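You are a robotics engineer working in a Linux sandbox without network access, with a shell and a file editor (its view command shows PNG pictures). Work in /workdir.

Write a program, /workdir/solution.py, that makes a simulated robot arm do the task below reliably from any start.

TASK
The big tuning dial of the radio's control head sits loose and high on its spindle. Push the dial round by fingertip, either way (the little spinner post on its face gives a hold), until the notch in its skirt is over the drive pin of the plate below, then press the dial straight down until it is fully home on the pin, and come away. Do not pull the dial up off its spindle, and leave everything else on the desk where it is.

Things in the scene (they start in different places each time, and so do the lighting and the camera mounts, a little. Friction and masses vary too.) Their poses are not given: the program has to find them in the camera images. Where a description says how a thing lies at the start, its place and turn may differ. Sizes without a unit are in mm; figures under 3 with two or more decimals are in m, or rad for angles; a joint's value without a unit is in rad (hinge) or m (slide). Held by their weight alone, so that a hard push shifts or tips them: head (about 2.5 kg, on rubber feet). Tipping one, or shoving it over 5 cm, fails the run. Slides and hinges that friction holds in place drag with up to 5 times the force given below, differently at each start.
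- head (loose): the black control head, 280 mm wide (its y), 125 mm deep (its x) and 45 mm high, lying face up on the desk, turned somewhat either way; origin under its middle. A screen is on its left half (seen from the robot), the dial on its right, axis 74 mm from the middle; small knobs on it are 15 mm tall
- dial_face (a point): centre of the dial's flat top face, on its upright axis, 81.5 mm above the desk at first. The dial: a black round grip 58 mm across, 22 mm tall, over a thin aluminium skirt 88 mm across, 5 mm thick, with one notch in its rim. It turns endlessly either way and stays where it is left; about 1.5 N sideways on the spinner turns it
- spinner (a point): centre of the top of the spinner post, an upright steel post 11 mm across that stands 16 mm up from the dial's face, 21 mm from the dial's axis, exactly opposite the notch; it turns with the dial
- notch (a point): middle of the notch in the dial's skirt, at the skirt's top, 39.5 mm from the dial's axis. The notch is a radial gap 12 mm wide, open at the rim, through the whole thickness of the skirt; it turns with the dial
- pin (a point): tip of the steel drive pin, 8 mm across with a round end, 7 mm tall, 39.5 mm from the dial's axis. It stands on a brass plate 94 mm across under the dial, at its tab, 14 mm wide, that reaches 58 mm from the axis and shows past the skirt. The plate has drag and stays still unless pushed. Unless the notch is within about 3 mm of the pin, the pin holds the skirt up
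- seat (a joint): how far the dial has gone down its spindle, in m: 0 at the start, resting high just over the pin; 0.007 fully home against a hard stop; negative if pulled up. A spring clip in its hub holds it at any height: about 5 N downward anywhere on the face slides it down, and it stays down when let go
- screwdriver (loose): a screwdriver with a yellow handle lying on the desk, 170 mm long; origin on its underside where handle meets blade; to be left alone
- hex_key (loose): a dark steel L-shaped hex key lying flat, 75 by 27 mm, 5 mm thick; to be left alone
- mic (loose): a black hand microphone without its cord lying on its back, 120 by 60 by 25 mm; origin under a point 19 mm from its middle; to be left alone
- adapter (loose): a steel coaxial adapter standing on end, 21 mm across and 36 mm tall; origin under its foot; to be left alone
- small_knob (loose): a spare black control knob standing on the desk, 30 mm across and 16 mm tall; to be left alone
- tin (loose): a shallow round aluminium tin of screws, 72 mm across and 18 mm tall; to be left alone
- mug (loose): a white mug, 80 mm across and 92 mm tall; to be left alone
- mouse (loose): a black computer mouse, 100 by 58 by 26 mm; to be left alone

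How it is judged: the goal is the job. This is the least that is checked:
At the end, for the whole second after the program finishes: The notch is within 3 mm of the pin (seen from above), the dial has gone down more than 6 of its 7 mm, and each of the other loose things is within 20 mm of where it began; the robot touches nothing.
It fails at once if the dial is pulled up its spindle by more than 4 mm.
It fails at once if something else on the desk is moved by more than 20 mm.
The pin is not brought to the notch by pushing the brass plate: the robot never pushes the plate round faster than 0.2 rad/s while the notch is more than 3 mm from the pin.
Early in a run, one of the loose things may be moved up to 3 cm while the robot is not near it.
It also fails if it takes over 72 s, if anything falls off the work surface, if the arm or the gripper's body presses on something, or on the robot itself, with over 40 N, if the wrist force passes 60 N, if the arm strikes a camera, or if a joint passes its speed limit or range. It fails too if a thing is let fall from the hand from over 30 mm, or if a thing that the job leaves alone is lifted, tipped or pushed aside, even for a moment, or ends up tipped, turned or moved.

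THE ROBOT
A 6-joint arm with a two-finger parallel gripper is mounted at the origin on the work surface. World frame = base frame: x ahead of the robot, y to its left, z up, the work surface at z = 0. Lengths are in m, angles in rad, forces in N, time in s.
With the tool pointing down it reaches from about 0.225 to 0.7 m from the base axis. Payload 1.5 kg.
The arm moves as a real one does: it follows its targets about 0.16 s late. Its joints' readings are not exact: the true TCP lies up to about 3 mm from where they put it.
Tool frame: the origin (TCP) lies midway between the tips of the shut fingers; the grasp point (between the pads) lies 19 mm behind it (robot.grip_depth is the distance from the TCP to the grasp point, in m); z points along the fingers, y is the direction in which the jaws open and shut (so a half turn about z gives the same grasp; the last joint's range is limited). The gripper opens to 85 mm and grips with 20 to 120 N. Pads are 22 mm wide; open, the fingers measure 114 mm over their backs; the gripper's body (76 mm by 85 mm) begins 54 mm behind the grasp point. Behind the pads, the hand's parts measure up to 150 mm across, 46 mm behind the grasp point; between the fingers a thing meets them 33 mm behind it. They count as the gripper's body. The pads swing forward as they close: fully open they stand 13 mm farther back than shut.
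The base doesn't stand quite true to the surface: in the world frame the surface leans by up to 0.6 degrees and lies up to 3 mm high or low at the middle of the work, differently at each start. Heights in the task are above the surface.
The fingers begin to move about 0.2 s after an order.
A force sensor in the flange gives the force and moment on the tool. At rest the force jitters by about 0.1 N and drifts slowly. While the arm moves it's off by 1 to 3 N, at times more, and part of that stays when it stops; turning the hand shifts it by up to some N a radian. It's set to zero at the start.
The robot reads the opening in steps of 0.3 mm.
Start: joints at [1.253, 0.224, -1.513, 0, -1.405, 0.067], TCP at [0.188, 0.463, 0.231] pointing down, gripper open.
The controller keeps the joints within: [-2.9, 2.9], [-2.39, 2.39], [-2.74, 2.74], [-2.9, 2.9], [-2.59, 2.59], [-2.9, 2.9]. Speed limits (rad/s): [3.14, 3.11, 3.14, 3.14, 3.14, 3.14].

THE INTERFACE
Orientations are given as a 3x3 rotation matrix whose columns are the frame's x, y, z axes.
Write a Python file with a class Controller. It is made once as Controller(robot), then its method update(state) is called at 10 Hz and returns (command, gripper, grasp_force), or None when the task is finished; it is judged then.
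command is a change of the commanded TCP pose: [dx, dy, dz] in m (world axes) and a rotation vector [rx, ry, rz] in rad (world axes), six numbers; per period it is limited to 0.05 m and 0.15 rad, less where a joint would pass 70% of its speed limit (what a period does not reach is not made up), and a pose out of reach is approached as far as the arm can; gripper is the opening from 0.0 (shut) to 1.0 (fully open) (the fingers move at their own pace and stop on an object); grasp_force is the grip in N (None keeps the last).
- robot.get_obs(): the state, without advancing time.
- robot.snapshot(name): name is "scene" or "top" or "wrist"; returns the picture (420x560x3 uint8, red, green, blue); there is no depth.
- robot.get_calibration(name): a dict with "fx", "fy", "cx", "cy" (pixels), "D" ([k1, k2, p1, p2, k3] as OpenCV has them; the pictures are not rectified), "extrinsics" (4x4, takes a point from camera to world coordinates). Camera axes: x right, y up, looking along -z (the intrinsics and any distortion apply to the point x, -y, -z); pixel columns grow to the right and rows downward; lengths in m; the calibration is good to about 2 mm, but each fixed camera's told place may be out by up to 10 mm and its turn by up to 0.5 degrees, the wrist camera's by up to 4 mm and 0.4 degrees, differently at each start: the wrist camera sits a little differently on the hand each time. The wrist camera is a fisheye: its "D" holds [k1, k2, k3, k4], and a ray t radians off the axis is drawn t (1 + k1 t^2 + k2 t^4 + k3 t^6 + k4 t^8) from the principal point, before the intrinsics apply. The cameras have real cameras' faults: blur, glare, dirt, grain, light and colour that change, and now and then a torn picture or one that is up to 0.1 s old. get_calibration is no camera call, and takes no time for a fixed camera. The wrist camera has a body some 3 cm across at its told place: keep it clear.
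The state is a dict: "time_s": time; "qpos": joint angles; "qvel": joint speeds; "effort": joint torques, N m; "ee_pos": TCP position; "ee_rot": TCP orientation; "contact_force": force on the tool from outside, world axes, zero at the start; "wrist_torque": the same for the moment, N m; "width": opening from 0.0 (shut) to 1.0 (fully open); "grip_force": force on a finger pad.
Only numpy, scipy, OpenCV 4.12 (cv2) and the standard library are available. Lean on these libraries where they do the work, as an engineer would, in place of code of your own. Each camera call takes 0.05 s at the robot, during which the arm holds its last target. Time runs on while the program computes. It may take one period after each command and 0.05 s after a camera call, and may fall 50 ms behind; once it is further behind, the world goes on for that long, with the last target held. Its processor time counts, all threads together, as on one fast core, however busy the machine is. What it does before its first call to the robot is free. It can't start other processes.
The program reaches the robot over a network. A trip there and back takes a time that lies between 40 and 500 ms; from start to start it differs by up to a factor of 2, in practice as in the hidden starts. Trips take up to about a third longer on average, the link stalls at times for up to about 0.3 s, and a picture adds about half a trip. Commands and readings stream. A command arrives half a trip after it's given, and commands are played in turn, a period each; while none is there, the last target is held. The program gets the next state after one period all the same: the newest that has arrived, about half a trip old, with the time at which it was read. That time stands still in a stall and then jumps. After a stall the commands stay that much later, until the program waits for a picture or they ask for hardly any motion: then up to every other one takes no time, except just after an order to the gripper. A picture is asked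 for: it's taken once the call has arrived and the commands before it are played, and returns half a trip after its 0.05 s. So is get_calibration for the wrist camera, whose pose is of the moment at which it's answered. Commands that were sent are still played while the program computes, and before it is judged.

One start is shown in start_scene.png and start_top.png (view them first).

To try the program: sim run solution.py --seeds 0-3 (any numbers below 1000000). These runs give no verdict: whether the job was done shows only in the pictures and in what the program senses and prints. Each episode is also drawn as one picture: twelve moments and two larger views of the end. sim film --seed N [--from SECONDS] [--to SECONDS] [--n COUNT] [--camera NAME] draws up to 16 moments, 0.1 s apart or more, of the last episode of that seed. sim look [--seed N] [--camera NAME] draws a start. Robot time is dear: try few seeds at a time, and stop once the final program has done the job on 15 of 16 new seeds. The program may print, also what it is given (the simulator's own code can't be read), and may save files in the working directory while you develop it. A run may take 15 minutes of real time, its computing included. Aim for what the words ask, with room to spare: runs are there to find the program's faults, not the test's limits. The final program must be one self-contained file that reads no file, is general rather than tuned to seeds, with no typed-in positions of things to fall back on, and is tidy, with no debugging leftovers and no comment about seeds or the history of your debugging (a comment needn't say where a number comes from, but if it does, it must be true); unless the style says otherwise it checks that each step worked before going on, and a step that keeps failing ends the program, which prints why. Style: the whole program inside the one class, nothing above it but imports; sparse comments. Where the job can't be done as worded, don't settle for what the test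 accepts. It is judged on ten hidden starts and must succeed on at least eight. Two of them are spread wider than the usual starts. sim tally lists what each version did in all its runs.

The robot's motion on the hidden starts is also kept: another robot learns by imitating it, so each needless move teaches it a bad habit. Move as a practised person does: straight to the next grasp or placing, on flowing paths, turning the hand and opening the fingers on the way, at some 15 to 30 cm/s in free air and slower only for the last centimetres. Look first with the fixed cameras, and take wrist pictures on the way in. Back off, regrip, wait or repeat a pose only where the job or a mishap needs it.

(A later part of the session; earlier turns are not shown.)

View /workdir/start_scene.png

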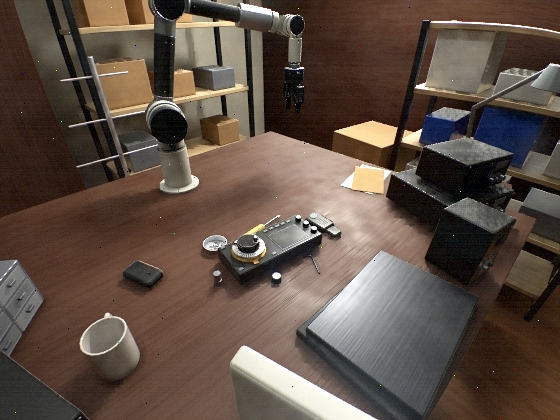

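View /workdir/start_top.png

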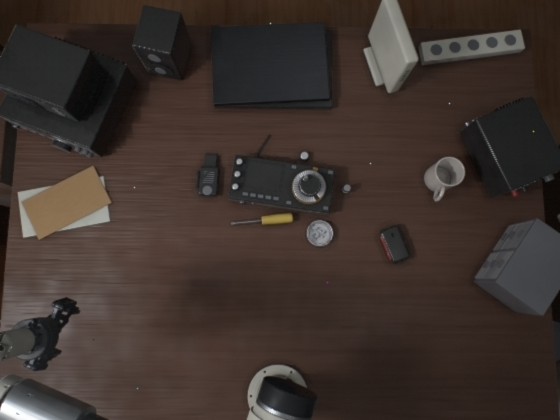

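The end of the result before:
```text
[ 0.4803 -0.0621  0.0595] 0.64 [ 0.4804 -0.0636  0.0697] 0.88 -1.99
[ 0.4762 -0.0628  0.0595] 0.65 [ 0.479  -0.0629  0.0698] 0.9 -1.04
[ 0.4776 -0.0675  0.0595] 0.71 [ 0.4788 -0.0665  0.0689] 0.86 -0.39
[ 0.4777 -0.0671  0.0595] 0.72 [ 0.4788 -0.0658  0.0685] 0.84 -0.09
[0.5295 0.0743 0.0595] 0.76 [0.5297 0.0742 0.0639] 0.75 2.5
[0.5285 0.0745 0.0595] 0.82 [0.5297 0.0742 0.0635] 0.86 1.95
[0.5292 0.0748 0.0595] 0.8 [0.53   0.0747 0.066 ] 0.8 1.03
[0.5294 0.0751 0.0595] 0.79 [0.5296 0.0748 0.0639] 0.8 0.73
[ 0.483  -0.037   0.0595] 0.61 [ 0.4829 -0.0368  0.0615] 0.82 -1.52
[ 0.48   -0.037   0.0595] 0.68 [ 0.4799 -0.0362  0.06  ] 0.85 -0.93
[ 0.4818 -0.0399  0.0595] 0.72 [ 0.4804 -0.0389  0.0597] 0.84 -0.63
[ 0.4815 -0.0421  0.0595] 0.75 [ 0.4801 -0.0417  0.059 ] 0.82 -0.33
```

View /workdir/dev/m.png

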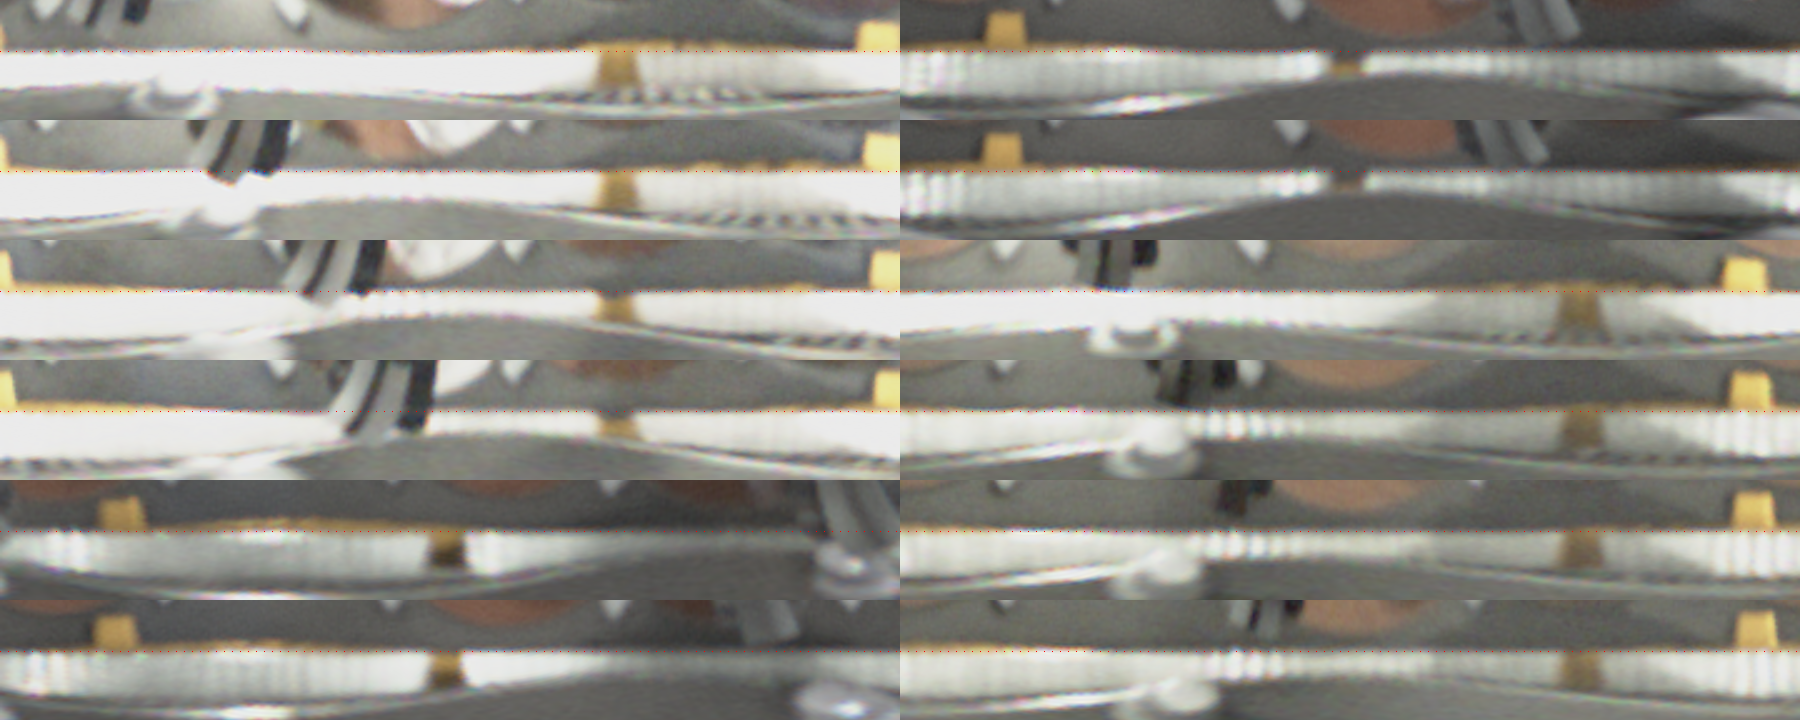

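```bash
cd /workdir; cat > solution.py <<'E'
import cv2
import numpy as np
from scipy import ndimage, optimize
from scipy.spatial.transform import Rotation


class Controller:
    """Turns the dial by its spinner with the shut fingertips, then presses it home.

    Angles are world headings. The hand points down; its yaw is the heading of the
    tool's x axis, the side that carries the camera.
    """

    class Failed(Exception):
        pass

    DT = 0.1
    FACE_Z, SKIRT_Z, TAB_Z, POST_Z = 0.0815, 0.0595, 0.047, 0.0975
    GRIP_R, SKIRT_R, POST_R, PIN_R = 0.029, 0.044, 0.021, 0.0395
    TRAVEL = 0.007
    TOUCH = 0.013
    GAP = 0.009
    HOVER_Z = 0.13
    LEAD, MAX_LEAD = np.radians([25, 45])
    WRIST_RANGE = 2.75
    ALIGNED = 0.0014 / PIN_R
    ANGLES = np.radians(np.arange(0, 360, 0.5))

    def __init__(self, robot):
        self.robot = robot
        self.steps = self.run()

    def update(self, state):
        self.state = state
        try:
            return next(self.steps), 0.0, 60.0
        except StopIteration:
            return None

    # Geometry

    @staticmethod
    def wrap(angle):
        return (angle + np.pi) % (2 * np.pi) - np.pi

    @staticmethod
    def planar(yaw, ahead, left=0.0):
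        return np.array([ahead * np.cos(yaw) - left * np.sin(yaw),
                         ahead * np.sin(yaw) + left * np.cos(yaw), 0.0])

    @staticmethod
    def ease(u):
        u = np.clip(u, 0, 1)
        return u * u * (3 - 2 * u)

    @staticmethod
    def pose(state):
        matrix = np.eye(4)
        matrix[:3, :3], matrix[:3, 3] = state["ee_rot"], state["ee_pos"]
        return matrix

    # Vision

    def view(self, name):
        image = self.robot.snapshot(name).astype(np.float32)
        cal = self.robot.get_calibration(name)
        return dict(cal, image=image, fisheye=name == "wrist", eye=cal["extrinsics"][:3, 3])

    @staticmethod
    def sample(view, points):
        rays = (points - view["eye"]) @ view["extrinsics"][:3, :3] * [1, -1, -1]
        k = np.array([[view["fx"], 0, view["cx"]], [0, view["fy"], view["cy"]], [0, 0, 1]])
        project = cv2.fisheye.projectPoints if view["fisheye"] else cv2.projectPoints
        pixels = project(rays.reshape(-1, 1, 3), np.zeros(3), np.zeros(3), k, np.asarray(view["D"], float))[0]
        return cv2.remap(view["image"], pixels.reshape(*points.shape[:2], 2).astype(np.float32),
                         None, cv2.INTER_CUBIC, borderMode=cv2.BORDER_REPLICATE)

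    def unroll(self, view, centre, radii, height, angles=ANGLES):
        r = radii[:, None]
        ring = np.dstack([r * np.cos(angles), r * np.sin(angles), 0 * r * angles + height - self.SKIRT_Z])
        return self.sample(view, centre + ring)

    def find_rings(self, view, middle, half, step, count=1):
        """Best matches for a bright ring round a dark grip, as (score, skirt centre)."""
        x, y = np.mgrid[-half[0]:half[0]:step, -half[1]:half[1]:step]
        grid = np.dstack([middle[0] + x, middle[1] + y, 0 * x + self.SKIRT_Z])
        plan = self.sample(view, grid).mean(axis=2)
        n = round(0.06 / step)
        u, v = np.mgrid[-n:n + 1, -n:n + 1] * step
        shift = (middle[:2] - view["eye"][:2]) * (self.FACE_Z - self.SKIRT_Z) / (view["eye"][2] - self.FACE_Z)
        ring = (np.hypot(u, v) < self.SKIRT_R + 0.001) & (np.hypot(u - shift[0], v - shift[1]) > self.GRIP_R)
        score = cv2.matchTemplate(plan, cv2.GaussianBlur(ring.astype(np.float32), (0, 0), 1),
                                  cv2.TM_CCOEFF_NORMED, mask=(np.hypot(u, v) < 0.06).astype(np.float32))
        score = np.nan_to_num(score, posinf=0, neginf=0)
        found = []
        for _ in range(count):
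            _, best, _, (col, row) = cv2.minMaxLoc(score)
            found.append((best, grid[row + n, col + n]))
            cv2.circle(score, (col, row), n, 0, -1)
        return found

    def fit_rim(self, view, centre):
        """Centre of the skirt's top from its outline, and the share of the outline that fits."""
        eye, angles = view["eye"], self.ANGLES[::6]
        for reach in (0.005, 0.003):
            radii = self.SKIRT_R + np.arange(-reach, reach, 0.00025)
            blue = self.unroll(view, centre, radii, self.SKIRT_Z, angles)[..., 2]
            slope = ndimage.gaussian_filter(blue, (2, 0.7), order=(1, 0), mode=("nearest", "wrap"))
            r = radii[slope.argmin(axis=0)]
            rays = centre + np.c_[r * np.cos(angles), r * np.sin(angles), 0 * r] - eye

            def misfit(c):
                rim = eye + rays * (c[2] - eye[2]) / rays[:, 2:]
                return np.linalg.norm(rim - c, axis=1) - self.SKIRT_R

            fit = optimize.least_squares(misfit, centre, loss="cauchy", f_scale=0.0004, x_scale=0.001)
            centre = fit.x
        return centre, np.mean(np.abs(fit.fun) < 0.001)

    def bar(self, profile, width):
        """How far a bar of this angular width stands above both its flanks, at each angle."""
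        n = round(width / self.ANGLES[1])
        inside = ndimage.uniform_filter1d(profile, n | 1, mode="wrap")
        flank = ndimage.uniform_filter1d(profile, n // 2 | 1, mode="wrap")
        return inside - np.maximum(np.roll(flank, 3 * n // 4), np.roll(flank, -(3 * n // 4)))

    def between_edges(self, profile, index, width):
        """Angle midway between the rising and the falling edge of a bar near an index."""
        slope = ndimage.gaussian_filter1d(profile, 2.5, order=1, mode="wrap")
        half = round(width / 2 / self.ANGLES[1])
        edges = []
        for sign in (1, -1):
            near = index - sign * half + np.arange(-8, 9)
            rise = sign * slope.take(near, mode="wrap")
            edges.append(np.average(near, weights=np.maximum(rise - rise.max() / 2, 1e-9)))
        return np.mean(edges) * self.ANGLES[1]

    def read_angles(self, view, centre):
        """Headings of the notch and the tab, and how clearly the weaker of them shows."""
        def band(inner, outer, height):
            return self.unroll(view, centre, np.linspace(inner, outer, 8), height).mean(axis=0)

        def brass(rgb):
            return (rgb[:, 0] + rgb[:, 1]) / 2 - rgb[:, 2]

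        def clarity(score):
            return score / (1.48 * np.median(np.abs(score - np.median(score))) + 0.5)

        plate, skirt = band(0.05, 0.056, self.TAB_Z), band(0.036, 0.0425, self.SKIRT_Z)
        tab_width, notch_width = 0.014 / 0.053, 0.012 / self.PIN_R
        tab = clarity(self.bar(brass(plate), tab_width))
        gap = brass(skirt) - skirt[:, 2] / 2
        notch = clarity(self.bar(gap, notch_width))
        i, j = notch.argmax(), tab.argmax()
        return (self.between_edges(gap, i, notch_width), self.between_edges(brass(plate), j, tab_width),
                min(notch[i], tab[j]))

    def survey(self):
        for _ in range(4):
            view = self.view("top")
            for score, centre in self.find_rings(view, np.array([0.5, 0.0]), (0.3, 0.46), 0.002, 3):
                notch, tab, clarity = self.read_angles(view, centre)
                print("top", score, centre, np.degrees([notch, tab]), clarity)
                if score > 0.5 and clarity > 3:
                    return centre, notch, tab
            yield from self.hold(1)
        raise self.Failed("the dial does not show in the top camera")

    def inspect(self, centre):
        yield from self.hold(2)
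        for _ in range(4):
            view = self.view("wrist")
            (score, rough), = self.find_rings(view, centre, (0.11, 0.11), 0.0015)
            fitted, share = self.fit_rim(view, rough)
            notch, tab, clarity = self.read_angles(view, fitted)
            print("wrist", self.state["time_s"], score, fitted, share, np.degrees([notch, tab, self.wrap(tab - notch)]), clarity)
            if score > 0.35 and share > 0.5 and clarity > 3:
                return fitted, notch, tab
            yield from self.hold(1)
        raise self.Failed("the dial does not show in the wrist camera")

    # Motion

    def step(self, position, yaw):
        command = np.r_[position - self.position, 0, 0, yaw - self.yaw]
        self.position, self.yaw = position, yaw
        return command

    def hold(self, periods):
        for _ in range(periods):
            yield np.zeros(6)

    def follow(self, path, duration):
        periods = int(np.ceil(duration / self.DT))
        for k in range(1, periods + 1):
            yield self.step(*path(k / periods))

    def glide(self, goal, yaw=None, via=None, speed=0.25):
        start, yaw0 = self.position, self.yaw
        turn = 0 if yaw is None else yaw - yaw0
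        via = (start + goal) / 2 if via is None else via
        length = np.linalg.norm(via - start) + np.linalg.norm(goal - via)

        def path(u):
            u = self.ease(u)
            return (1 - u) ** 2 * start + 2 * u * (1 - u) * via + u * u * goal, yaw0 + u * turn

        yield from self.follow(path, max(0.4, 1.25 * length / speed, 1.5 * abs(turn) / 1.4))

    # The job

    def plan_turn(self, centre, notch, tab):
        """The shortest turn that the wrist's range allows: its signed angle and the hand's first yaw."""
        bearing = np.arctan2(centre[1], centre[0])
        tab = bearing + self.wrap(tab - bearing)
        short = self.wrap(tab - notch)
        for turn in (short, short - np.sign(short) * 2 * np.pi):
            yaw = np.clip(tab - turn + np.sign(turn) * self.LEAD, bearing - self.WRIST_RANGE, bearing + self.WRIST_RANGE)
            if abs(yaw - (tab - turn)) <= self.MAX_LEAD:
                break
        return turn, yaw

    def behind_post(self, centre, notch, yaw, side, gap, z):
        spot = centre - self.planar(notch, self.POST_R) + self.planar(yaw, 0, side * (self.TOUCH + gap))
        return np.r_[spot[:2], z]

    def sweep(self, centre, notch, turn, yaw0, z):
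        """Come down behind the spinner and carry it round to just short of the tab."""
        side, goal = np.sign(turn), notch + turn
        yaw1 = yaw0 + self.wrap(goal - yaw0 - turn) + turn
        arc = turn - side * self.LEAD
        entry = self.behind_post(centre, notch, yaw0, side, self.GAP, z)
        offset, spin = self.position - entry, self.yaw - yaw0
        aim = max(0.5, 1.5 * abs(spin) / 1.4, np.hypot(*offset[:2]) / 0.08)
        down, close = aim + 0.5, 0.6
        carry = max(0.8, 1.5 * abs(arc) / 1.4)
        total = down + 0.2 + carry

        def path(u):
            t = u * total
            left = 1 - self.ease(t / aim)
            done = self.ease((t - down - 0.2) / carry)
            yaw = yaw0 + done * (yaw1 - yaw0)
            gap = self.GAP * (1 - self.ease((t - down + 0.2) / close))
            spot = self.behind_post(centre, notch + done * arc, yaw, side, gap, z)
            return spot + offset * [left, left, 1 - self.ease((t - aim + 0.5) / 1.0)], yaw + left * spin

        yield from self.follow(path, total)

    def press(self):
        yield from self.hold(3)
        rest = self.state["contact_force"][2]
        for _ in range(150):
            force = self.state["contact_force"][2] - rest
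            if force > 32:
                break
            z = max(self.position[2] - 0.001, self.state["ee_pos"][2] - 0.003)
            yield self.step(np.r_[self.position[:2], min(z, self.position[2])], self.yaw)
        for _ in range(12):
            yield self.step(self.position + [0, 0, 0.0005], self.yaw)

    def job(self):
        centre, notch, tab = yield from self.survey()
        z = self.FACE_Z + 0.008
        turn, yaw = self.plan_turn(centre, notch, tab)
        side = np.sign(turn)
        yield from self.glide(self.behind_post(centre, notch, yaw, side, self.GAP, self.HOVER_Z), yaw)
        centre, notch, tab = yield from self.inspect(centre)
        turn, yaw = self.plan_turn(centre, notch, tab)
        side = np.sign(turn)
        yield from self.sweep(centre, notch, turn, yaw, z)
        for _ in range(4):
            centre, notch, tab = yield from self.inspect(centre)
            error = self.wrap(tab - notch)
            print("touch", (self.position - centre + self.planar(notch, self.POST_R)) @ np.c_[self.planar(self.yaw, 1), self.planar(self.yaw, 0, side)])
            if side * error < self.ALIGNED:
                break
            yield from self.glide(self.position + self.planar(notch, self.POST_R) - self.planar(tab, self.POST_R), speed=0.015)
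        yield from self.glide(np.r_[(centre + self.planar(self.yaw, 0.004, side * 0.008))[:2], z],
                              via=self.position + self.planar(self.yaw, 0.021, side * 0.007), speed=0.06)
        yield from self.inspect(centre)
        yield from self.press()
        yield from self.glide(np.r_[self.position[:2], self.HOVER_Z])
        yield from self.inspect(centre)

    def run(self):
        self.position = np.array(self.state["ee_pos"])
        self.yaw = np.arctan2(self.state["ee_rot"][1, 0], self.state["ee_rot"][0, 0])
        try:
            yield from self.job()
        except self.Failed as why:
            print("Stopped:", why)
E
cat > dev/tail.py <<'E'

import pickle, time
Base=Controller
class Controller(Base):
    def __init__(s,r):
        super().__init__(r); s.log=[]; s.views=[]; np.set_printoptions(precision=4,suppress=True,linewidth=150)
    def view(s,n):
        v=super().view(n); s.views.append((dict(v,image=v['image'].astype('u1')),s.position.copy(),s.yaw,len(s.log))); return v
    def update(s,st):
        c=super().update(st); s.log.append((st,s.position.copy(),s.yaw))
        if c is None:
            f='/workdir/data/r_%d.pkl'%int(time.time()*100); print(f)
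            pickle.dump(dict(log=s.log,views=s.views),open(f,'wb'))
        return c
E
cat > dev/go.sh <<'E'
cd /workdir; cat solution.py dev/tail.py > dev/logged.py; sim run dev/logged.py --seeds $1
E
cat > dev/log.py <<'E'
import pickle,sys,glob,numpy as np
np.set_printoptions(precision=1,suppress=True,linewidth=170,floatmode='fixed')
d=pickle.load(open(sys.argv[1] if len(sys.argv)>1 and sys.argv[1]!='-' else sorted(glob.glob('data/r_*'))[-1],'rb'))
t0=float(sys.argv[2]) if len(sys.argv)>2 else 0
for st,p,y in d['log']:
    if st['time_s']>=t0: print('%.2f'%st['time_s'],'cmd',p*1e3,'%.0f'%np.degrees(y),'meas',st['ee_pos']*1e3,'F',st['contact_force'],'w %.3f'%st['width'])
E
sh dev/go.sh 0; python3 dev/log.py - 3.5
```

```text
seed 0: ran (29.67 s, 0.09 s of it while the program computed)
  peaks (forces smoothed over 0.04 s; joint_speed as a share of its limit): {'wrist_N': 19.28, 'joint_speed': 0.42}
  printed:
    top 0.7820412516593933 [ 0.486  -0.066   0.0595] [246.5423 355.1456] 11.644805
    wrist 3.6083 0.7057058215141296 [ 0.481  -0.0642  0.0707] 0.925 [246.1995 356.1414 109.9419] 17.450975
    wrist 7.0583 0.6549540758132935 [ 0.4782 -0.0675  0.0679] 0.8666666666666667 [326.8695 356.2876  29.4181] 17.323748
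    touch [0.0019 0.0151]
    wrist 8.6667 0.6972253918647766 [ 0.4788 -0.0663  0.0678] 0.8333333333333334 [  5.2733 356.1731  -9.1002] 13.998921
    touch [0.0011 0.0172]
    wrist 10.1333 0.6493377089500427 [ 0.4794 -0.0668  0.0684] 0.8583333333333333 [  5.8213 356.3386  -9.4827] 11.929749
    wrist 27.7417 0.6991119384765625 [ 0.4802 -0.0657  0.0703] 0.8333333333333334 [ -0.1259 355.9405  -3.9336] 7.6918607
    /workdir/data/r_179921724128.pkl
seed 0 drawn, picture: /workdir/pics/film_6_0.png
1 run
3.51 cmd [516.4 -46.1 130.0] -88 meas [507.2 -36.1 133.6] F [  0.7 -11.0  -0.9] w 0.000
3.61 cmd [515.9 -46.0 128.9] -88 meas [512.2 -41.8 132.2] F [ -0.1 -11.6  -1.5] w 0.000
4.16 cmd [514.7 -45.6 125.8] -89 meas [516.6 -45.7 130.6] F [ -0.4 -11.5   0.0] w 0.000
4.25 cmd [513.2 -45.1 121.3] -89 meas [516.7 -45.8 130.6] F [ -0.2 -11.1   0.1] w 0.000
4.33 cmd [512.0 -44.7 115.8] -89 meas [516.7 -45.8 130.6] F [ -0.4 -11.2  -0.1] w 0.000
4.47 cmd [511.5 -44.5 109.9] -89 meas [516.7 -45.8 130.5] F [ -0.8 -11.1  -0.4] w 0.000
4.56 cmd [511.5 -44.5 103.9] -89 meas [517.8 -45.8 129.5] F [  0.5 -10.9   0.2] w 0.000
4.66 cmd [511.5 -44.5  98.4] -89 meas [515.5 -45.8 124.5] F [  0.2 -11.9   0.1] w 0.000
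4.77 cmd [511.5 -44.5  93.8] -89 meas [513.0 -45.7 117.5] F [ -0.5 -12.3   0.1] w 0.000
4.86 cmd [510.9 -44.5  90.7] -89 meas [512.1 -45.7 111.9] F [  0.1 -12.2  -0.1] w 0.000
4.95 cmd [509.3 -44.5  89.5] -89 meas [511.8 -45.7 106.3] F [  0.2 -11.4  -0.1] w 0.000
5.07 cmd [507.1 -44.6  89.5] -89 meas [511.6 -45.7  99.9] F [  0.3 -12.1  -0.3] w 0.000
5.14 cmd [504.9 -44.6  89.5] -89 meas [511.5 -45.3  96.5] F [ -0.6 -12.2  -1.0] w 0.000
5.25 cmd [502.9 -44.3  89.5] -88 meas [511.2 -44.8  92.9] F [ -0.0 -12.6   0.2] w 0.000
5.35 cmd [501.3 -43.4  89.5] -85 meas [509.9 -44.5  90.5] F [  0.3 -11.3   0.7] w 0.000
5.46 cmd [499.7 -42.0  89.5] -81 meas [507.2 -44.4  87.7] F [  0.1 -11.9   0.3] w -0.000
5.57 cmd [497.6 -40.3  89.5] -76 meas [505.5 -44.3  87.4] F [  2.5 -10.5   0.1] w -0.000
5.66 cmd [494.8 -38.6  89.5] -69 meas [503.8 -44.0  88.4] F [  2.6 -10.7  -0.7] w -0.000
5.77 cmd [491.5 -37.1  89.5] -62 meas [501.7 -43.2  89.1] F [  2.3 -11.0  -0.7] w -0.000
5.87 cmd [487.8 -36.0  89.5] -54 meas [500.1 -42.0  89.2] F [  3.2 -11.1  -0.4] w -0.000
5.96 cmd [483.8 -35.3  89.5] -47 meas [498.3 -40.6  89.1] F [  3.6 -10.3  -0.1] w -0.000
6.06 cmd [479.8 -35.2  89.5] -39 meas [495.8 -38.9  89.1] F [ 4.2 -9.4 -0.6] w -0.000
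6.16 cmd [475.9 -35.6  89.5] -31 meas [492.7 -37.3  89.1] F [ 3.4 -8.6 -0.3] w -0.000
6.22 cmd [472.4 -36.5  89.5] -24 meas [490.7 -36.5  89.1] F [ 4.2 -9.9 -0.1] w -0.000
6.35 cmd [469.3 -37.6  89.5] -17 meas [485.5 -35.1  89.1] F [ 4.3 -7.1  0.4] w -0.000
6.45 cmd [466.9 -38.9  89.5] -12 meas [481.4 -34.6  89.1] F [ 4.4 -5.2 -0.4] w -0.000
6.55 cmd [465.0 -40.0  89.5] -8 meas [477.3 -34.6  89.1] F [ 3.3 -5.7 -0.4] w -0.000
6.67 cmd [463.9 -40.8  89.5] -5 meas [473.1 -34.6  89.1] F [ 6.0 -5.4 -0.5] w -0.000
6.75 cmd [463.5 -41.1  89.5] -4 meas [470.6 -34.6  89.1] F [ 5.6 -5.9 -0.3] w -0.000
6.86 cmd [463.5 -41.1  89.5] -4 meas [467.9 -34.9  89.2] F [ 6.1 -5.1  0.4] w -0.000
6.96 cmd [463.5 -41.1  89.5] -4 meas [465.8 -35.8  89.3] F [ 5.0 -4.8 -0.2] w -0.000
7.06 cmd [463.4 -41.4  89.5] -4 meas [464.2 -36.6  89.2] F [ 4.8 -3.7  0.1] w -0.000
7.66 cmd [463.1 -42.3  89.5] -4 meas [462.6 -39.5  89.3] F [ 0.9  0.6 -0.2] w -0.000
7.77 cmd [462.6 -43.7  89.5] -4 meas [462.6 -39.5  89.3] F [ 1.0  0.4 -0.2] w -0.000
7.84 cmd [462.1 -45.3  89.5] -4 meas [462.6 -39.6  89.3] F [ 0.9  0.6 -0.0] w -0.000
7.96 cmd [461.6 -47.0  89.5] -4 meas [462.6 -40.0  89.3] F [ 1.0 -0.0  0.2] w -0.000
8.05 cmd [461.0 -48.5  89.5] -4 meas [462.5 -40.7  89.3] F [ 1.7 -0.1  0.2] w -0.000
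8.16 cmd [460.6 -49.9  89.5] -4 meas [462.0 -42.1  89.5] F [ 2.6 -1.6 -0.3] w -0.000
8.26 cmd [460.3 -50.8  89.5] -4 meas [461.9 -43.9  89.8] F [ 3.1 -2.4 -0.0] w -0.000
8.34 cmd [460.2 -51.2  89.5] -4 meas [461.8 -45.6  89.9] F [ 2.8 -2.9  0.7] w -0.000
8.47 cmd [460.2 -51.2  89.5] -4 meas [461.3 -47.9  90.1] F [ 3.4 -3.0 -0.1] w -0.000
8.55 cmd [460.2 -51.2  89.5] -4 meas [461.0 -49.1  90.1] F [ 3.7 -2.8 -0.4] w -0.000
8.67 cmd [462.0 -50.7  89.5] -4 meas [460.6 -50.3  90.1] F [ 3.7 -3.4 -0.6] w -0.000
9.22 cmd [466.4 -49.9  89.5] -4 meas [460.4 -50.9  90.1] F [ 4.2 -3.4 -0.4] w -0.000
9.32 cmd [471.7 -49.5  89.5] -4 meas [460.4 -50.9  90.1] F [ 4.3 -3.3 -0.4] w -0.000
9.43 cmd [476.6 -50.2  89.5] -4 meas [460.4 -50.9  90.1] F [ 4.3 -3.2 -0.3] w -0.000
9.54 cmd [480.2 -52.2  89.5] -4 meas [460.6 -50.9  90.1] F [ 3.4 -3.3 -0.6] w -0.000
9.61 cmd [482.3 -55.0  89.5] -4 meas [463.2 -51.0  90.5] F [ 4.1 -4.7  0.6] w -0.000
9.72 cmd [483.1 -57.5  89.5] -4 meas [471.2 -51.3  91.0] F [ 4.6 -5.2 -0.6] w 0.000
9.83 cmd [483.3 -58.6  89.5] -4 meas [476.1 -51.5  90.4] F [ 4.6 -4.7  0.3] w 0.000
9.93 cmd [483.3 -58.6  89.5] -4 meas [479.7 -51.7  90.0] F [ 3.7 -4.9  0.0] w 0.000
10.04 cmd [483.3 -58.6  89.5] -4 meas [482.1 -52.7  89.9] F [ 3.9 -4.2 -0.4] w 0.000
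10.13 cmd [483.3 -58.6  89.5] -4 meas [483.0 -54.8  89.9] F [ 5.2 -4.2 -0.5] w 0.000
10.75 cmd [483.3 -58.6  89.5] -4 meas [483.4 -58.3  90.1] F [ 4.4 -4.4 -0.1] w 0.000
10.85 cmd [483.3 -58.6  89.5] -4 meas [483.4 -58.3  90.1] F [ 4.6 -4.5 -0.1] w 0.000
10.95 cmd [483.3 -58.6  88.5] -4 meas [483.4 -58.3  90.1] F [ 4.6 -4.5 -0.0] w 0.000
11.06 cmd [483.3 -58.6  87.5] -4 meas [483.4 -58.3  90.1] F [ 4.7 -4.7 -0.1] w 0.000
11.16 cmd [483.3 -58.6  87.1] -4 meas [483.4 -58.3  90.1] F [ 4.4 -4.5  0.0] w 0.000
11.26 cmd [483.3 -58.6  87.0] -4 meas [483.4 -58.3  90.0] F [ 4.3 -4.8  0.0] w 0.000
11.32 cmd [483.3 -58.6  86.7] -4 meas [483.3 -58.3  89.7] F [ 4.1 -4.7 -0.3] w 0.000
11.45 cmd [483.3 -58.6  85.9] -4 meas [483.0 -58.3  88.9] F [ 4.4 -4.7 -0.5] w 0.000
11.55 cmd [483.3 -58.6  85.5] -4 meas [482.9 -58.3  88.5] F [ 4.7 -4.4 -0.1] w 0.000
11.65 cmd [483.3 -58.6  85.4] -4 meas [483.6 -58.3  88.4] F [ 4.5 -4.6  0.4] w 0.000
11.74 cmd [483.3 -58.6  85.2] -4 meas [484.1 -58.4  88.2] F [ 4.7 -5.1  0.0] w 0.000
11.86 cmd [483.3 -58.6  84.8] -4 meas [484.7 -58.4  87.8] F [ 4.6 -4.8 -0.0] w 0.000
11.93 cmd [483.3 -58.6  84.5] -4 meas [484.9 -58.4  87.5] F [ 5.2 -4.8 -0.1] w 0.000
12.03 cmd [483.3 -58.6  84.1] -4 meas [484.8 -58.4  87.1] F [ 4.9 -5.3 -0.4] w 0.000
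12.15 cmd [483.3 -58.6  83.2] -4 meas [483.9 -58.4  86.2] F [ 5.2 -4.9 -0.1] w 0.000
12.25 cmd [483.3 -58.6  82.7] -4 meas [483.7 -58.4  85.7] F [ 4.8 -4.5  0.0] w 0.000
12.35 cmd [483.3 -58.6  82.3] -4 meas [483.6 -58.3  85.3] F [ 4.6 -4.4  0.2] w 0.000
12.45 cmd [483.3 -58.6  81.8] -4 meas [483.5 -58.3  84.8] F [ 4.3 -4.6  0.3] w 0.000
12.54 cmd [483.3 -58.6  81.3] -4 meas [483.5 -58.3  84.3] F [ 4.9 -4.6  0.2] w 0.000
12.63 cmd [483.3 -58.6  80.6] -4 meas [483.4 -58.3  83.6] F [ 4.6 -4.5  0.4] w 0.000
12.75 cmd [483.3 -58.6  80.1] -4 meas [483.4 -58.3  83.1] F [ 4.4 -4.3  2.5] w 0.000
12.83 cmd [483.3 -58.6  80.0] -4 meas [483.5 -58.3  83.0] F [ 3.9 -3.7  5.2] w 0.000
12.94 cmd [483.3 -58.6  79.9] -4 meas [483.6 -58.3  82.9] F [ 2.5 -3.2 10.1] w 0.000
13.05 cmd [483.3 -58.6  79.7] -4 meas [483.7 -58.3  82.7] F [ 1.7 -3.4 10.3] w 0.000
13.15 cmd [483.3 -58.6  79.1] -4 meas [483.6 -58.3  82.1] F [ 2.0 -3.2 11.3] w 0.000
13.25 cmd [483.3 -58.6  78.9] -4 meas [483.6 -58.3  81.9] F [ 1.4 -3.1 12.3] w 0.000
13.35 cmd [483.3 -58.6  78.8] -4 meas [483.6 -58.3  81.8] F [ 1.0 -3.2 12.6] w 0.000
13.46 cmd [483.3 -58.6  78.7] -4 meas [483.6 -58.3  81.7] F [ 0.3 -2.9 13.0] w 0.000
13.56 cmd [483.3 -58.6  78.5] -4 meas [483.7 -58.3  81.5] F [-0.2 -3.2 13.7] w 0.000
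13.62 cmd [483.3 -58.6  78.3] -4 meas [483.7 -58.4  81.3] F [ 0.1 -3.3 14.0] w 0.000
13.73 cmd [483.3 -58.6  78.0] -4 meas [483.9 -58.4  81.0] F [ 1.7 -3.4 13.1] w -0.000
13.84 cmd [483.3 -58.6  77.8] -4 meas [484.0 -58.5  80.8] F [ 1.8 -4.0 12.4] w -0.000
13.94 cmd [483.3 -58.6  77.6] -4 meas [484.0 -58.5  80.6] F [ 1.8 -3.2 12.0] w -0.000
14.04 cmd [483.3 -58.6  77.4] -4 meas [484.1 -58.5  80.4] F [ 1.8 -3.0 12.5] w -0.000
14.15 cmd [483.3 -58.6  77.2] -4 meas [484.2 -58.6  80.2] F [ 2.0 -3.4 12.1] w -0.000
14.24 cmd [483.3 -58.6  77.0] -4 meas [484.2 -58.6  80.0] F [ 2.3 -4.1 12.1] w -0.000
14.36 cmd [483.3 -58.6  76.8] -4 meas [484.3 -58.6  79.8] F [ 2.5 -4.0 11.5] w -0.000
14.45 cmd [483.3 -58.6  76.6] -4 meas [484.4 -58.6  79.6] F [ 2.8 -4.0 11.3] w -0.000
14.53 cmd [483.3 -58.6  76.4] -4 meas [484.4 -58.6  79.4] F [ 3.1 -4.2 11.6] w -0.000
14.61 cmd [483.3 -58.6  76.2] -4 meas [484.4 -58.6  79.2] F [ 3.0 -4.5 11.2] w -0.000
14.75 cmd [483.3 -58.6  75.9] -4 meas [484.4 -58.7  78.9] F [ 3.0 -4.6 10.8] w -0.000
14.85 cmd [483.3 -58.6  75.7] -4 meas [484.5 -58.7  78.7] F [ 3.3 -4.8 10.7] w -0.000
14.96 cmd [483.3 -58.6  75.5] -4 meas [484.5 -58.7  78.5] F [ 3.3 -4.6 10.7] w -0.000
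15.01 cmd [483.3 -58.6  75.4] -4 meas [484.5 -58.7  78.4] F [ 3.2 -4.7 10.8] w -0.000
15.14 cmd [483.3 -58.6  75.1] -4 meas [484.5 -58.7  78.1] F [ 2.8 -4.6 11.1] w -0.000
15.24 cmd [483.3 -58.6  74.8] -4 meas [484.5 -58.7  77.8] F [ 3.7 -4.9 10.7] w -0.000
15.34 cmd [483.3 -58.6  74.6] -4 meas [484.5 -58.7  77.6] F [ 3.4 -5.1 10.5] w -0.000
15.46 cmd [483.3 -58.6  74.4] -4 meas [484.5 -58.7  77.4] F [ 3.5 -5.0 10.7] w -0.000
15.55 cmd [483.3 -58.6  74.2] -4 meas [484.5 -58.7  77.2] F [ 3.3 -5.5 10.2] w -0.000
15.65 cmd [483.3 -58.6  74.0] -4 meas [484.5 -58.7  77.0] F [ 4.0 -5.4 10.3] w -0.000
15.75 cmd [483.3 -58.6  73.7] -4 meas [484.5 -58.7  76.7] F [ 4.2 -5.1 10.3] w -0.000
15.86 cmd [483.3 -58.6  73.5] -4 meas [484.5 -58.7  76.5] F [ 3.7 -4.9 10.3] w -0.000
15.95 cmd [483.3 -58.6  73.3] -4 meas [484.5 -58.7  76.3] F [ 3.7 -4.5 10.4] w -0.000
16.03 cmd [483.3 -58.6  73.1] -4 meas [484.5 -58.7  76.1] F [ 3.9 -4.7 10.5] w -0.000
16.15 cmd [483.3 -58.6  72.9] -4 meas [484.5 -58.7  75.9] F [ 3.3 -4.5 12.0] w -0.000
16.24 cmd [483.3 -58.6  72.8] -4 meas [484.6 -58.7  75.8] F [ 2.9 -4.4 13.4] w -0.000
16.33 cmd [483.3 -58.6  72.8] -4 meas [484.6 -58.7  75.8] F [ 2.4 -4.2 14.7] w -0.000
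16.40 cmd [483.3 -58.6  72.8] -4 meas [484.6 -58.7  75.8] F [ 2.1 -4.2 15.4] w -0.000
16.56 cmd [483.3 -58.6  72.7] -4 meas [484.6 -58.7  75.7] F [ 1.7 -3.9 17.7] w -0.000
16.66 cmd [483.3 -58.6  72.7] -4 meas [484.6 -58.7  75.7] F [ 1.6 -3.8 18.2] w -0.000
16.75 cmd [483.3 -58.6  72.7] -4 meas [484.6 -58.7  75.7] F [ 1.3 -3.5 18.3] w -0.000
16.83 cmd [483.3 -58.6  72.7] -4 meas [484.7 -58.7  75.7] F [ 1.3 -3.6 18.4] w -0.000
16.96 cmd [483.3 -58.6  72.7] -4 meas [484.7 -58.7  75.7] F [ 1.3 -3.7 18.8] w -0.000
17.05 cmd [483.3 -58.6  72.7] -4 meas [484.7 -58.7  75.7] F [ 1.3 -3.8 18.9] w -0.000
17.15 cmd [483.3 -58.6  72.7] -4 meas [484.7 -58.7  75.7] F [ 1.1 -3.9 18.9] w -0.000
17.23 cmd [483.3 -58.6  72.7] -4 meas [484.7 -58.7  75.7] F [ 1.2 -3.9 19.2] w -0.000
17.32 cmd [483.3 -58.6  72.7] -4 meas [484.7 -58.7  75.7] F [ 1.2 -3.7 18.8] w -0.000
17.45 cmd [483.3 -58.6  72.7] -4 meas [484.7 -58.7  75.7] F [ 1.2 -3.6 19.2] w -0.000
17.55 cmd [483.3 -58.6  72.7] -4 meas [484.7 -58.7  75.7] F [ 1.4 -3.7 19.0] w -0.000
17.63 cmd [483.3 -58.6  72.7] -4 meas [484.7 -58.7  75.7] F [ 1.3 -3.6 19.0] w -0.000
17.75 cmd [483.3 -58.6  72.7] -4 meas [484.7 -58.7  75.7] F [ 1.2 -3.7 19.0] w -0.000
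17.85 cmd [483.3 -58.6  72.7] -4 meas [484.7 -58.7  75.7] F [ 1.1 -3.6 18.8] w -0.000
17.93 cmd [483.3 -58.6  72.7] -4 meas [484.7 -58.7  75.7] F [ 1.2 -3.6 19.0] w -0.000
18.04 cmd [483.3 -58.6  72.7] -4 meas [484.7 -58.7  75.7] F [ 1.2 -3.7 19.0] w -0.000
18.16 cmd [483.3 -58.6  72.7] -4 meas [484.7 -58.7  75.7] F [ 1.2 -3.7 19.2] w -0.000
18.25 cmd [483.3 -58.6  72.7] -4 meas [484.7 -58.7  75.7] F [ 1.2 -3.8 19.2] w -0.000
18.36 cmd [483.3 -58.6  72.7] -4 meas [484.7 -58.7  75.7] F [ 1.2 -3.6 19.1] w -0.000
18.38 cmd [483.3 -58.6  72.7] -4 meas [484.7 -58.7  75.7] F [ 1.1 -3.6 19.1] w -0.000
18.55 cmd [483.3 -58.6  72.7] -4 meas [484.7 -58.7  75.7] F [ 1.3 -3.7 19.1] w -0.000
18.63 cmd [483.3 -58.6  72.7] -4 meas [484.7 -58.7  75.7] F [ 1.3 -3.9 18.8] w -0.000
18.75 cmd [483.3 -58.6  72.7] -4 meas [484.7 -58.7  75.7] F [ 1.3 -3.7 19.0] w -0.000
18.85 cmd [483.3 -58.6  72.7] -4 meas [484.7 -58.7  75.7] F [ 1.3 -3.8 19.1] w -0.000
18.95 cmd [483.3 -58.6  72.7] -4 meas [484.7 -58.7  75.7] F [ 1.3 -3.7 19.0] w -0.000
19.05 cmd [483.3 -58.6  72.7] -4 meas [484.7 -58.7  75.7] F [ 1.4 -3.8 19.1] w -0.000
19.16 cmd [483.3 -58.6  72.7] -4 meas [484.7 -58.7  75.7] F [ 1.2 -3.7 19.1] w -0.000
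19.23 cmd [483.3 -58.6  72.7] -4 meas [484.7 -58.7  75.7] F [ 1.3 -3.5 19.3] w -0.000
19.35 cmd [483.3 -58.6  72.7] -4 meas [484.7 -58.7  75.7] F [ 1.3 -3.7 19.1] w -0.000
19.43 cmd [483.3 -58.6  72.7] -4 meas [484.7 -58.7  75.7] F [ 1.2 -3.6 19.2] w -0.000
19.54 cmd [483.3 -58.6  72.7] -4 meas [484.7 -58.7  75.7] F [ 1.2 -3.9 19.1] w -0.000
19.65 cmd [483.3 -58.6  72.7] -4 meas [484.7 -58.7  75.7] F [ 1.3 -3.8 19.1] w -0.000
19.75 cmd [483.3 -58.6  72.7] -4 meas [484.7 -58.7  75.7] F [ 1.2 -3.8 19.0] w -0.000
19.84 cmd [483.3 -58.6  72.7] -4 meas [484.7 -58.7  75.7] F [ 1.4 -3.6 19.1] w -0.000
19.95 cmd [483.3 -58.6  72.7] -4 meas [484.7 -58.7  75.7] F [ 1.2 -3.8 19.2] w -0.000
20.05 cmd [483.3 -58.6  72.7] -4 meas [484.7 -58.7  75.7] F [ 1.2 -3.7 19.0] w -0.000
20.14 cmd [483.3 -58.6  72.7] -4 meas [484.7 -58.7  75.7] F [ 1.2 -3.9 19.2] w -0.000
20.25 cmd [483.3 -58.6  72.7] -4 meas [484.7 -58.7  75.7] F [ 1.3 -3.7 19.1] w -0.000
20.34 cmd [483.3 -58.6  72.7] -4 meas [484.7 -58.7  75.7] F [ 1.4 -3.8 19.2] w -0.000
20.43 cmd [483.3 -58.6  72.7] -4 meas [484.7 -58.7  75.7] F [ 1.3 -3.9 18.9] w -0.000
20.53 cmd [483.3 -58.6  72.7] -4 meas [484.7 -58.7  75.7] F [ 1.5 -3.6 19.1] w -0.000
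20.65 cmd [483.3 -58.6  72.7] -4 meas [484.7 -58.7  75.7] F [ 1.3 -3.6 19.2] w -0.000
20.75 cmd [483.3 -58.6  72.7] -4 meas [484.7 -58.7  75.7] F [ 1.4 -3.7 19.2] w -0.000
20.83 cmd [483.3 -58.6  72.7] -4 meas [484.7 -58.7  75.7] F [ 1.3 -3.8 19.4] w -0.000
20.93 cmd [483.3 -58.6  72.7] -4 meas [484.7 -58.7  75.7] F [ 1.3 -3.6 19.0] w -0.000
21.04 cmd [483.3 -58.6  72.7] -4 meas [484.7 -58.7  75.7] F [ 1.3 -3.7 19.2] w -0.000
21.16 cmd [483.3 -58.6  72.7] -4 meas [484.7 -58.7  75.7] F [ 1.3 -3.8 19.0] w -0.000
21.24 cmd [483.3 -58.6  72.7] -4 meas [484.7 -58.7  75.7] F [ 1.2 -3.7 19.1] w -0.000
21.35 cmd [483.3 -58.6  72.7] -4 meas [484.7 -58.7  75.7] F [ 1.3 -3.8 19.0] w -0.000
21.44 cmd [483.3 -58.6  72.7] -4 meas [484.7 -58.7  75.7] F [ 1.3 -3.6 19.2] w -0.000
21.55 cmd [483.3 -58.6  72.7] -4 meas [484.7 -58.7  75.7] F [ 1.1 -3.5 19.1] w -0.000
21.66 cmd [483.3 -58.6  72.7] -4 meas [484.7 -58.7  75.7] F [ 1.3 -3.6 19.0] w -0.000
21.76 cmd [483.3 -58.6  72.7] -4 meas [484.7 -58.7  75.7] F [ 1.2 -3.6 19.1] w -0.000
21.81 cmd [483.3 -58.6  72.7] -4 meas [484.7 -58.7  75.7] F [ 1.2 -3.7 19.0] w -0.000
21.93 cmd [483.3 -58.6  72.7] -4 meas [484.7 -58.7  75.7] F [ 1.3 -3.6 19.1] w -0.000
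22.05 cmd [483.3 -58.6  72.7] -4 meas [484.7 -58.7  75.7] F [ 1.3 -3.6 19.2] w -0.000
22.12 cmd [483.3 -58.6  72.7] -4 meas [484.7 -58.7  75.7] F [ 1.3 -3.7 19.2] w -0.000
22.15 cmd [483.3 -58.6  72.7] -4 meas [484.7 -58.7  75.7] F [ 1.1 -3.5 19.1] w -0.000
22.35 cmd [483.3 -58.6  72.7] -4 meas [484.7 -58.7  75.7] F [ 1.3 -3.4 19.1] w -0.000
22.44 cmd [483.3 -58.6  72.7] -4 meas [484.7 -58.7  75.7] F [ 1.4 -3.6 19.1] w -0.000
22.55 cmd [483.3 -58.6  72.7] -4 meas [484.7 -58.7  75.7] F [ 1.3 -3.7 18.9] w -0.000
22.64 cmd [483.3 -58.6  72.7] -4 meas [484.7 -58.7  75.7] F [ 1.3 -3.6 19.1] w -0.000
22.75 cmd [483.3 -58.6  72.7] -4 meas [484.7 -58.7  75.7] F [ 1.4 -3.6 19.0] w -0.000
22.82 cmd [483.3 -58.6  72.7] -4 meas [484.7 -58.7  75.7] F [ 1.3 -3.3 18.9] w -0.000
22.95 cmd [483.3 -58.6  72.7] -4 meas [484.7 -58.7  75.7] F [ 1.4 -3.6 19.1] w -0.000
23.06 cmd [483.3 -58.6  72.7] -4 meas [484.7 -58.7  75.7] F [ 1.2 -3.7 19.1] w -0.000
23.11 cmd [483.3 -58.6  72.7] -4 meas [484.7 -58.7  75.7] F [ 1.4 -3.6 19.1] w -0.000
23.25 cmd [483.3 -58.6  72.7] -4 meas [484.7 -58.7  75.7] F [ 1.4 -3.6 19.1] w -0.000
23.35 cmd [483.3 -58.6  72.7] -4 meas [484.7 -58.7  75.7] F [ 1.4 -3.6 19.1] w -0.000
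23.43 cmd [483.3 -58.6  72.7] -4 meas [484.7 -58.7  75.7] F [ 1.4 -3.6 19.1] w -0.000
23.51 cmd [483.3 -58.6  72.7] -4 meas [484.7 -58.7  75.7] F [ 1.4 -3.6 19.2] w -0.000
23.64 cmd [483.3 -58.6  72.7] -4 meas [484.7 -58.7  75.7] F [ 1.3 -3.7 19.2] w -0.000
23.73 cmd [483.3 -58.6  72.7] -4 meas [484.7 -58.7  75.7] F [ 1.2 -3.7 19.1] w -0.000
23.81 cmd [483.3 -58.6  72.7] -4 meas [484.7 -58.7  75.7] F [ 1.2 -3.6 19.2] w -0.000
23.95 cmd [483.3 -58.6  72.7] -4 meas [484.7 -58.7  75.7] F [ 1.4 -3.6 19.1] w -0.000
24.05 cmd [483.3 -58.6  72.7] -4 meas [484.7 -58.7  75.7] F [ 1.4 -3.6 19.0] w -0.000
24.06 cmd [483.3 -58.6  72.7] -4 meas [484.7 -58.7  75.7] F [ 1.3 -3.7 19.1] w -0.000
24.06 cmd [483.3 -58.6  72.7] -4 meas [484.7 -58.7  75.7] F [ 1.3 -3.7 19.1] w -0.000
24.33 cmd [483.3 -58.6  72.7] -4 meas [484.7 -58.7  75.7] F [ 1.4 -3.8 19.1] w -0.000
24.45 cmd [483.3 -58.6  72.7] -4 meas [484.7 -58.7  75.7] F [ 1.4 -3.7 19.0] w -0.000
24.50 cmd [483.3 -58.6  72.7] -4 meas [484.7 -58.7  75.7] F [ 1.3 -3.8 19.1] w -0.000
24.65 cmd [483.3 -58.6  72.7] -4 meas [484.7 -58.7  75.7] F [ 1.2 -3.7 19.2] w -0.000
24.75 cmd [483.3 -58.6  72.7] -4 meas [484.7 -58.7  75.7] F [ 1.2 -3.7 19.1] w -0.000
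24.83 cmd [483.3 -58.6  72.7] -4 meas [484.7 -58.7  75.7] F [ 1.2 -3.5 19.2] w -0.000
24.93 cmd [483.3 -58.6  72.7] -4 meas [484.7 -58.7  75.7] F [ 1.2 -3.5 19.1] w -0.000
25.03 cmd [483.3 -58.6  72.7] -4 meas [484.7 -58.7  75.7] F [ 1.3 -3.5 19.2] w -0.000
25.15 cmd [483.3 -58.6  72.7] -4 meas [484.7 -58.7  75.7] F [ 1.3 -3.7 19.0] w -0.000
25.24 cmd [483.3 -58.6  72.7] -4 meas [484.7 -58.7  75.7] F [ 1.3 -3.7 19.2] w -0.000
25.33 cmd [483.3 -58.6  72.7] -4 meas [484.7 -58.7  75.7] F [ 1.3 -3.6 19.0] w -0.000
25.45 cmd [483.3 -58.6  72.7] -4 meas [484.7 -58.7  75.7] F [ 1.3 -3.7 19.1] w -0.000
25.54 cmd [483.3 -58.6  72.7] -4 meas [484.7 -58.7  75.7] F [ 1.3 -3.6 19.2] w -0.000
25.65 cmd [483.3 -58.6  72.7] -4 meas [484.7 -58.7  75.7] F [ 1.4 -3.7 19.1] w -0.000
25.73 cmd [483.3 -58.6  72.7] -4 meas [484.7 -58.7  75.7] F [ 1.3 -3.8 19.3] w -0.000
25.78 cmd [483.3 -58.6  72.7] -4 meas [484.7 -58.7  75.7] F [ 1.4 -3.5 19.2] w -0.000
25.78 cmd [483.3 -58.6  73.2] -4 meas [484.7 -58.7  75.7] F [ 1.4 -3.5 19.2] w -0.000
26.06 cmd [483.3 -58.6  73.7] -4 meas [484.7 -58.7  75.7] F [ 1.2 -3.8 19.4] w -0.000
26.14 cmd [483.3 -58.6  74.2] -4 meas [484.7 -58.7  75.7] F [ 1.3 -3.7 19.1] w -0.000
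26.25 cmd [483.3 -58.6  74.7] -4 meas [484.7 -58.7  75.7] F [ 1.4 -3.6 19.2] w -0.000
26.36 cmd [483.3 -58.6  75.2] -4 meas [484.7 -58.7  75.7] F [ 1.3 -3.7 19.2] w -0.000
26.43 cmd [483.3 -58.6  75.7] -4 meas [484.7 -58.7  75.7] F [ 1.3 -3.8 18.9] w -0.000
26.56 cmd [483.3 -58.6  76.2] -4 meas [484.7 -58.7  75.7] F [ 1.3 -3.3 19.0] w -0.000
26.65 cmd [483.3 -58.6  76.7] -4 meas [484.7 -58.7  75.7] F [ 1.3 -3.8 19.1] w -0.000
26.75 cmd [483.3 -58.6  77.2] -4 meas [484.7 -58.7  75.7] F [ 1.3 -3.7 19.1] w -0.000
26.85 cmd [483.3 -58.6  77.7] -4 meas [484.7 -58.7  75.7] F [ 1.1 -3.6 19.2] w -0.000
26.92 cmd [483.3 -58.6  78.2] -4 meas [484.7 -58.7  75.7] F [ 1.3 -3.8 19.1] w -0.000
26.92 cmd [483.3 -58.6  78.7] -4 meas [484.7 -58.7  75.7] F [ 1.3 -3.8 19.1] w -0.000
27.12 cmd [483.3 -58.6  86.7] -4 meas [484.6 -58.7  75.7] F [ 2.2 -3.9 18.5] w -0.000
27.24 cmd [483.3 -58.6 104.4] -4 meas [484.6 -58.7  75.7] F [ 2.8 -2.7 18.5] w -0.000
27.34 cmd [483.3 -58.6 122.0] -4 meas [484.6 -58.7  75.7] F [ 2.9 -2.9 18.6] w -0.000
27.43 cmd [483.3 -58.6 130.0] -4 meas [484.5 -58.7  75.7] F [ 4.6 -2.8 17.9] w -0.000
27.55 cmd [483.3 -58.6 130.0] -4 meas [484.5 -58.7  75.8] F [ 5.7 -2.8 17.3] w -0.000
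27.64 cmd [483.3 -58.6 130.0] -4 meas [483.8 -58.7  76.1] F [ 5.6 -4.8  0.3] w -0.000
27.74 cmd [483.3 -58.6 130.0] -4 meas [479.2 -58.4  80.6] F [ 4.0 -5.0 -2.1] w 0.000
```

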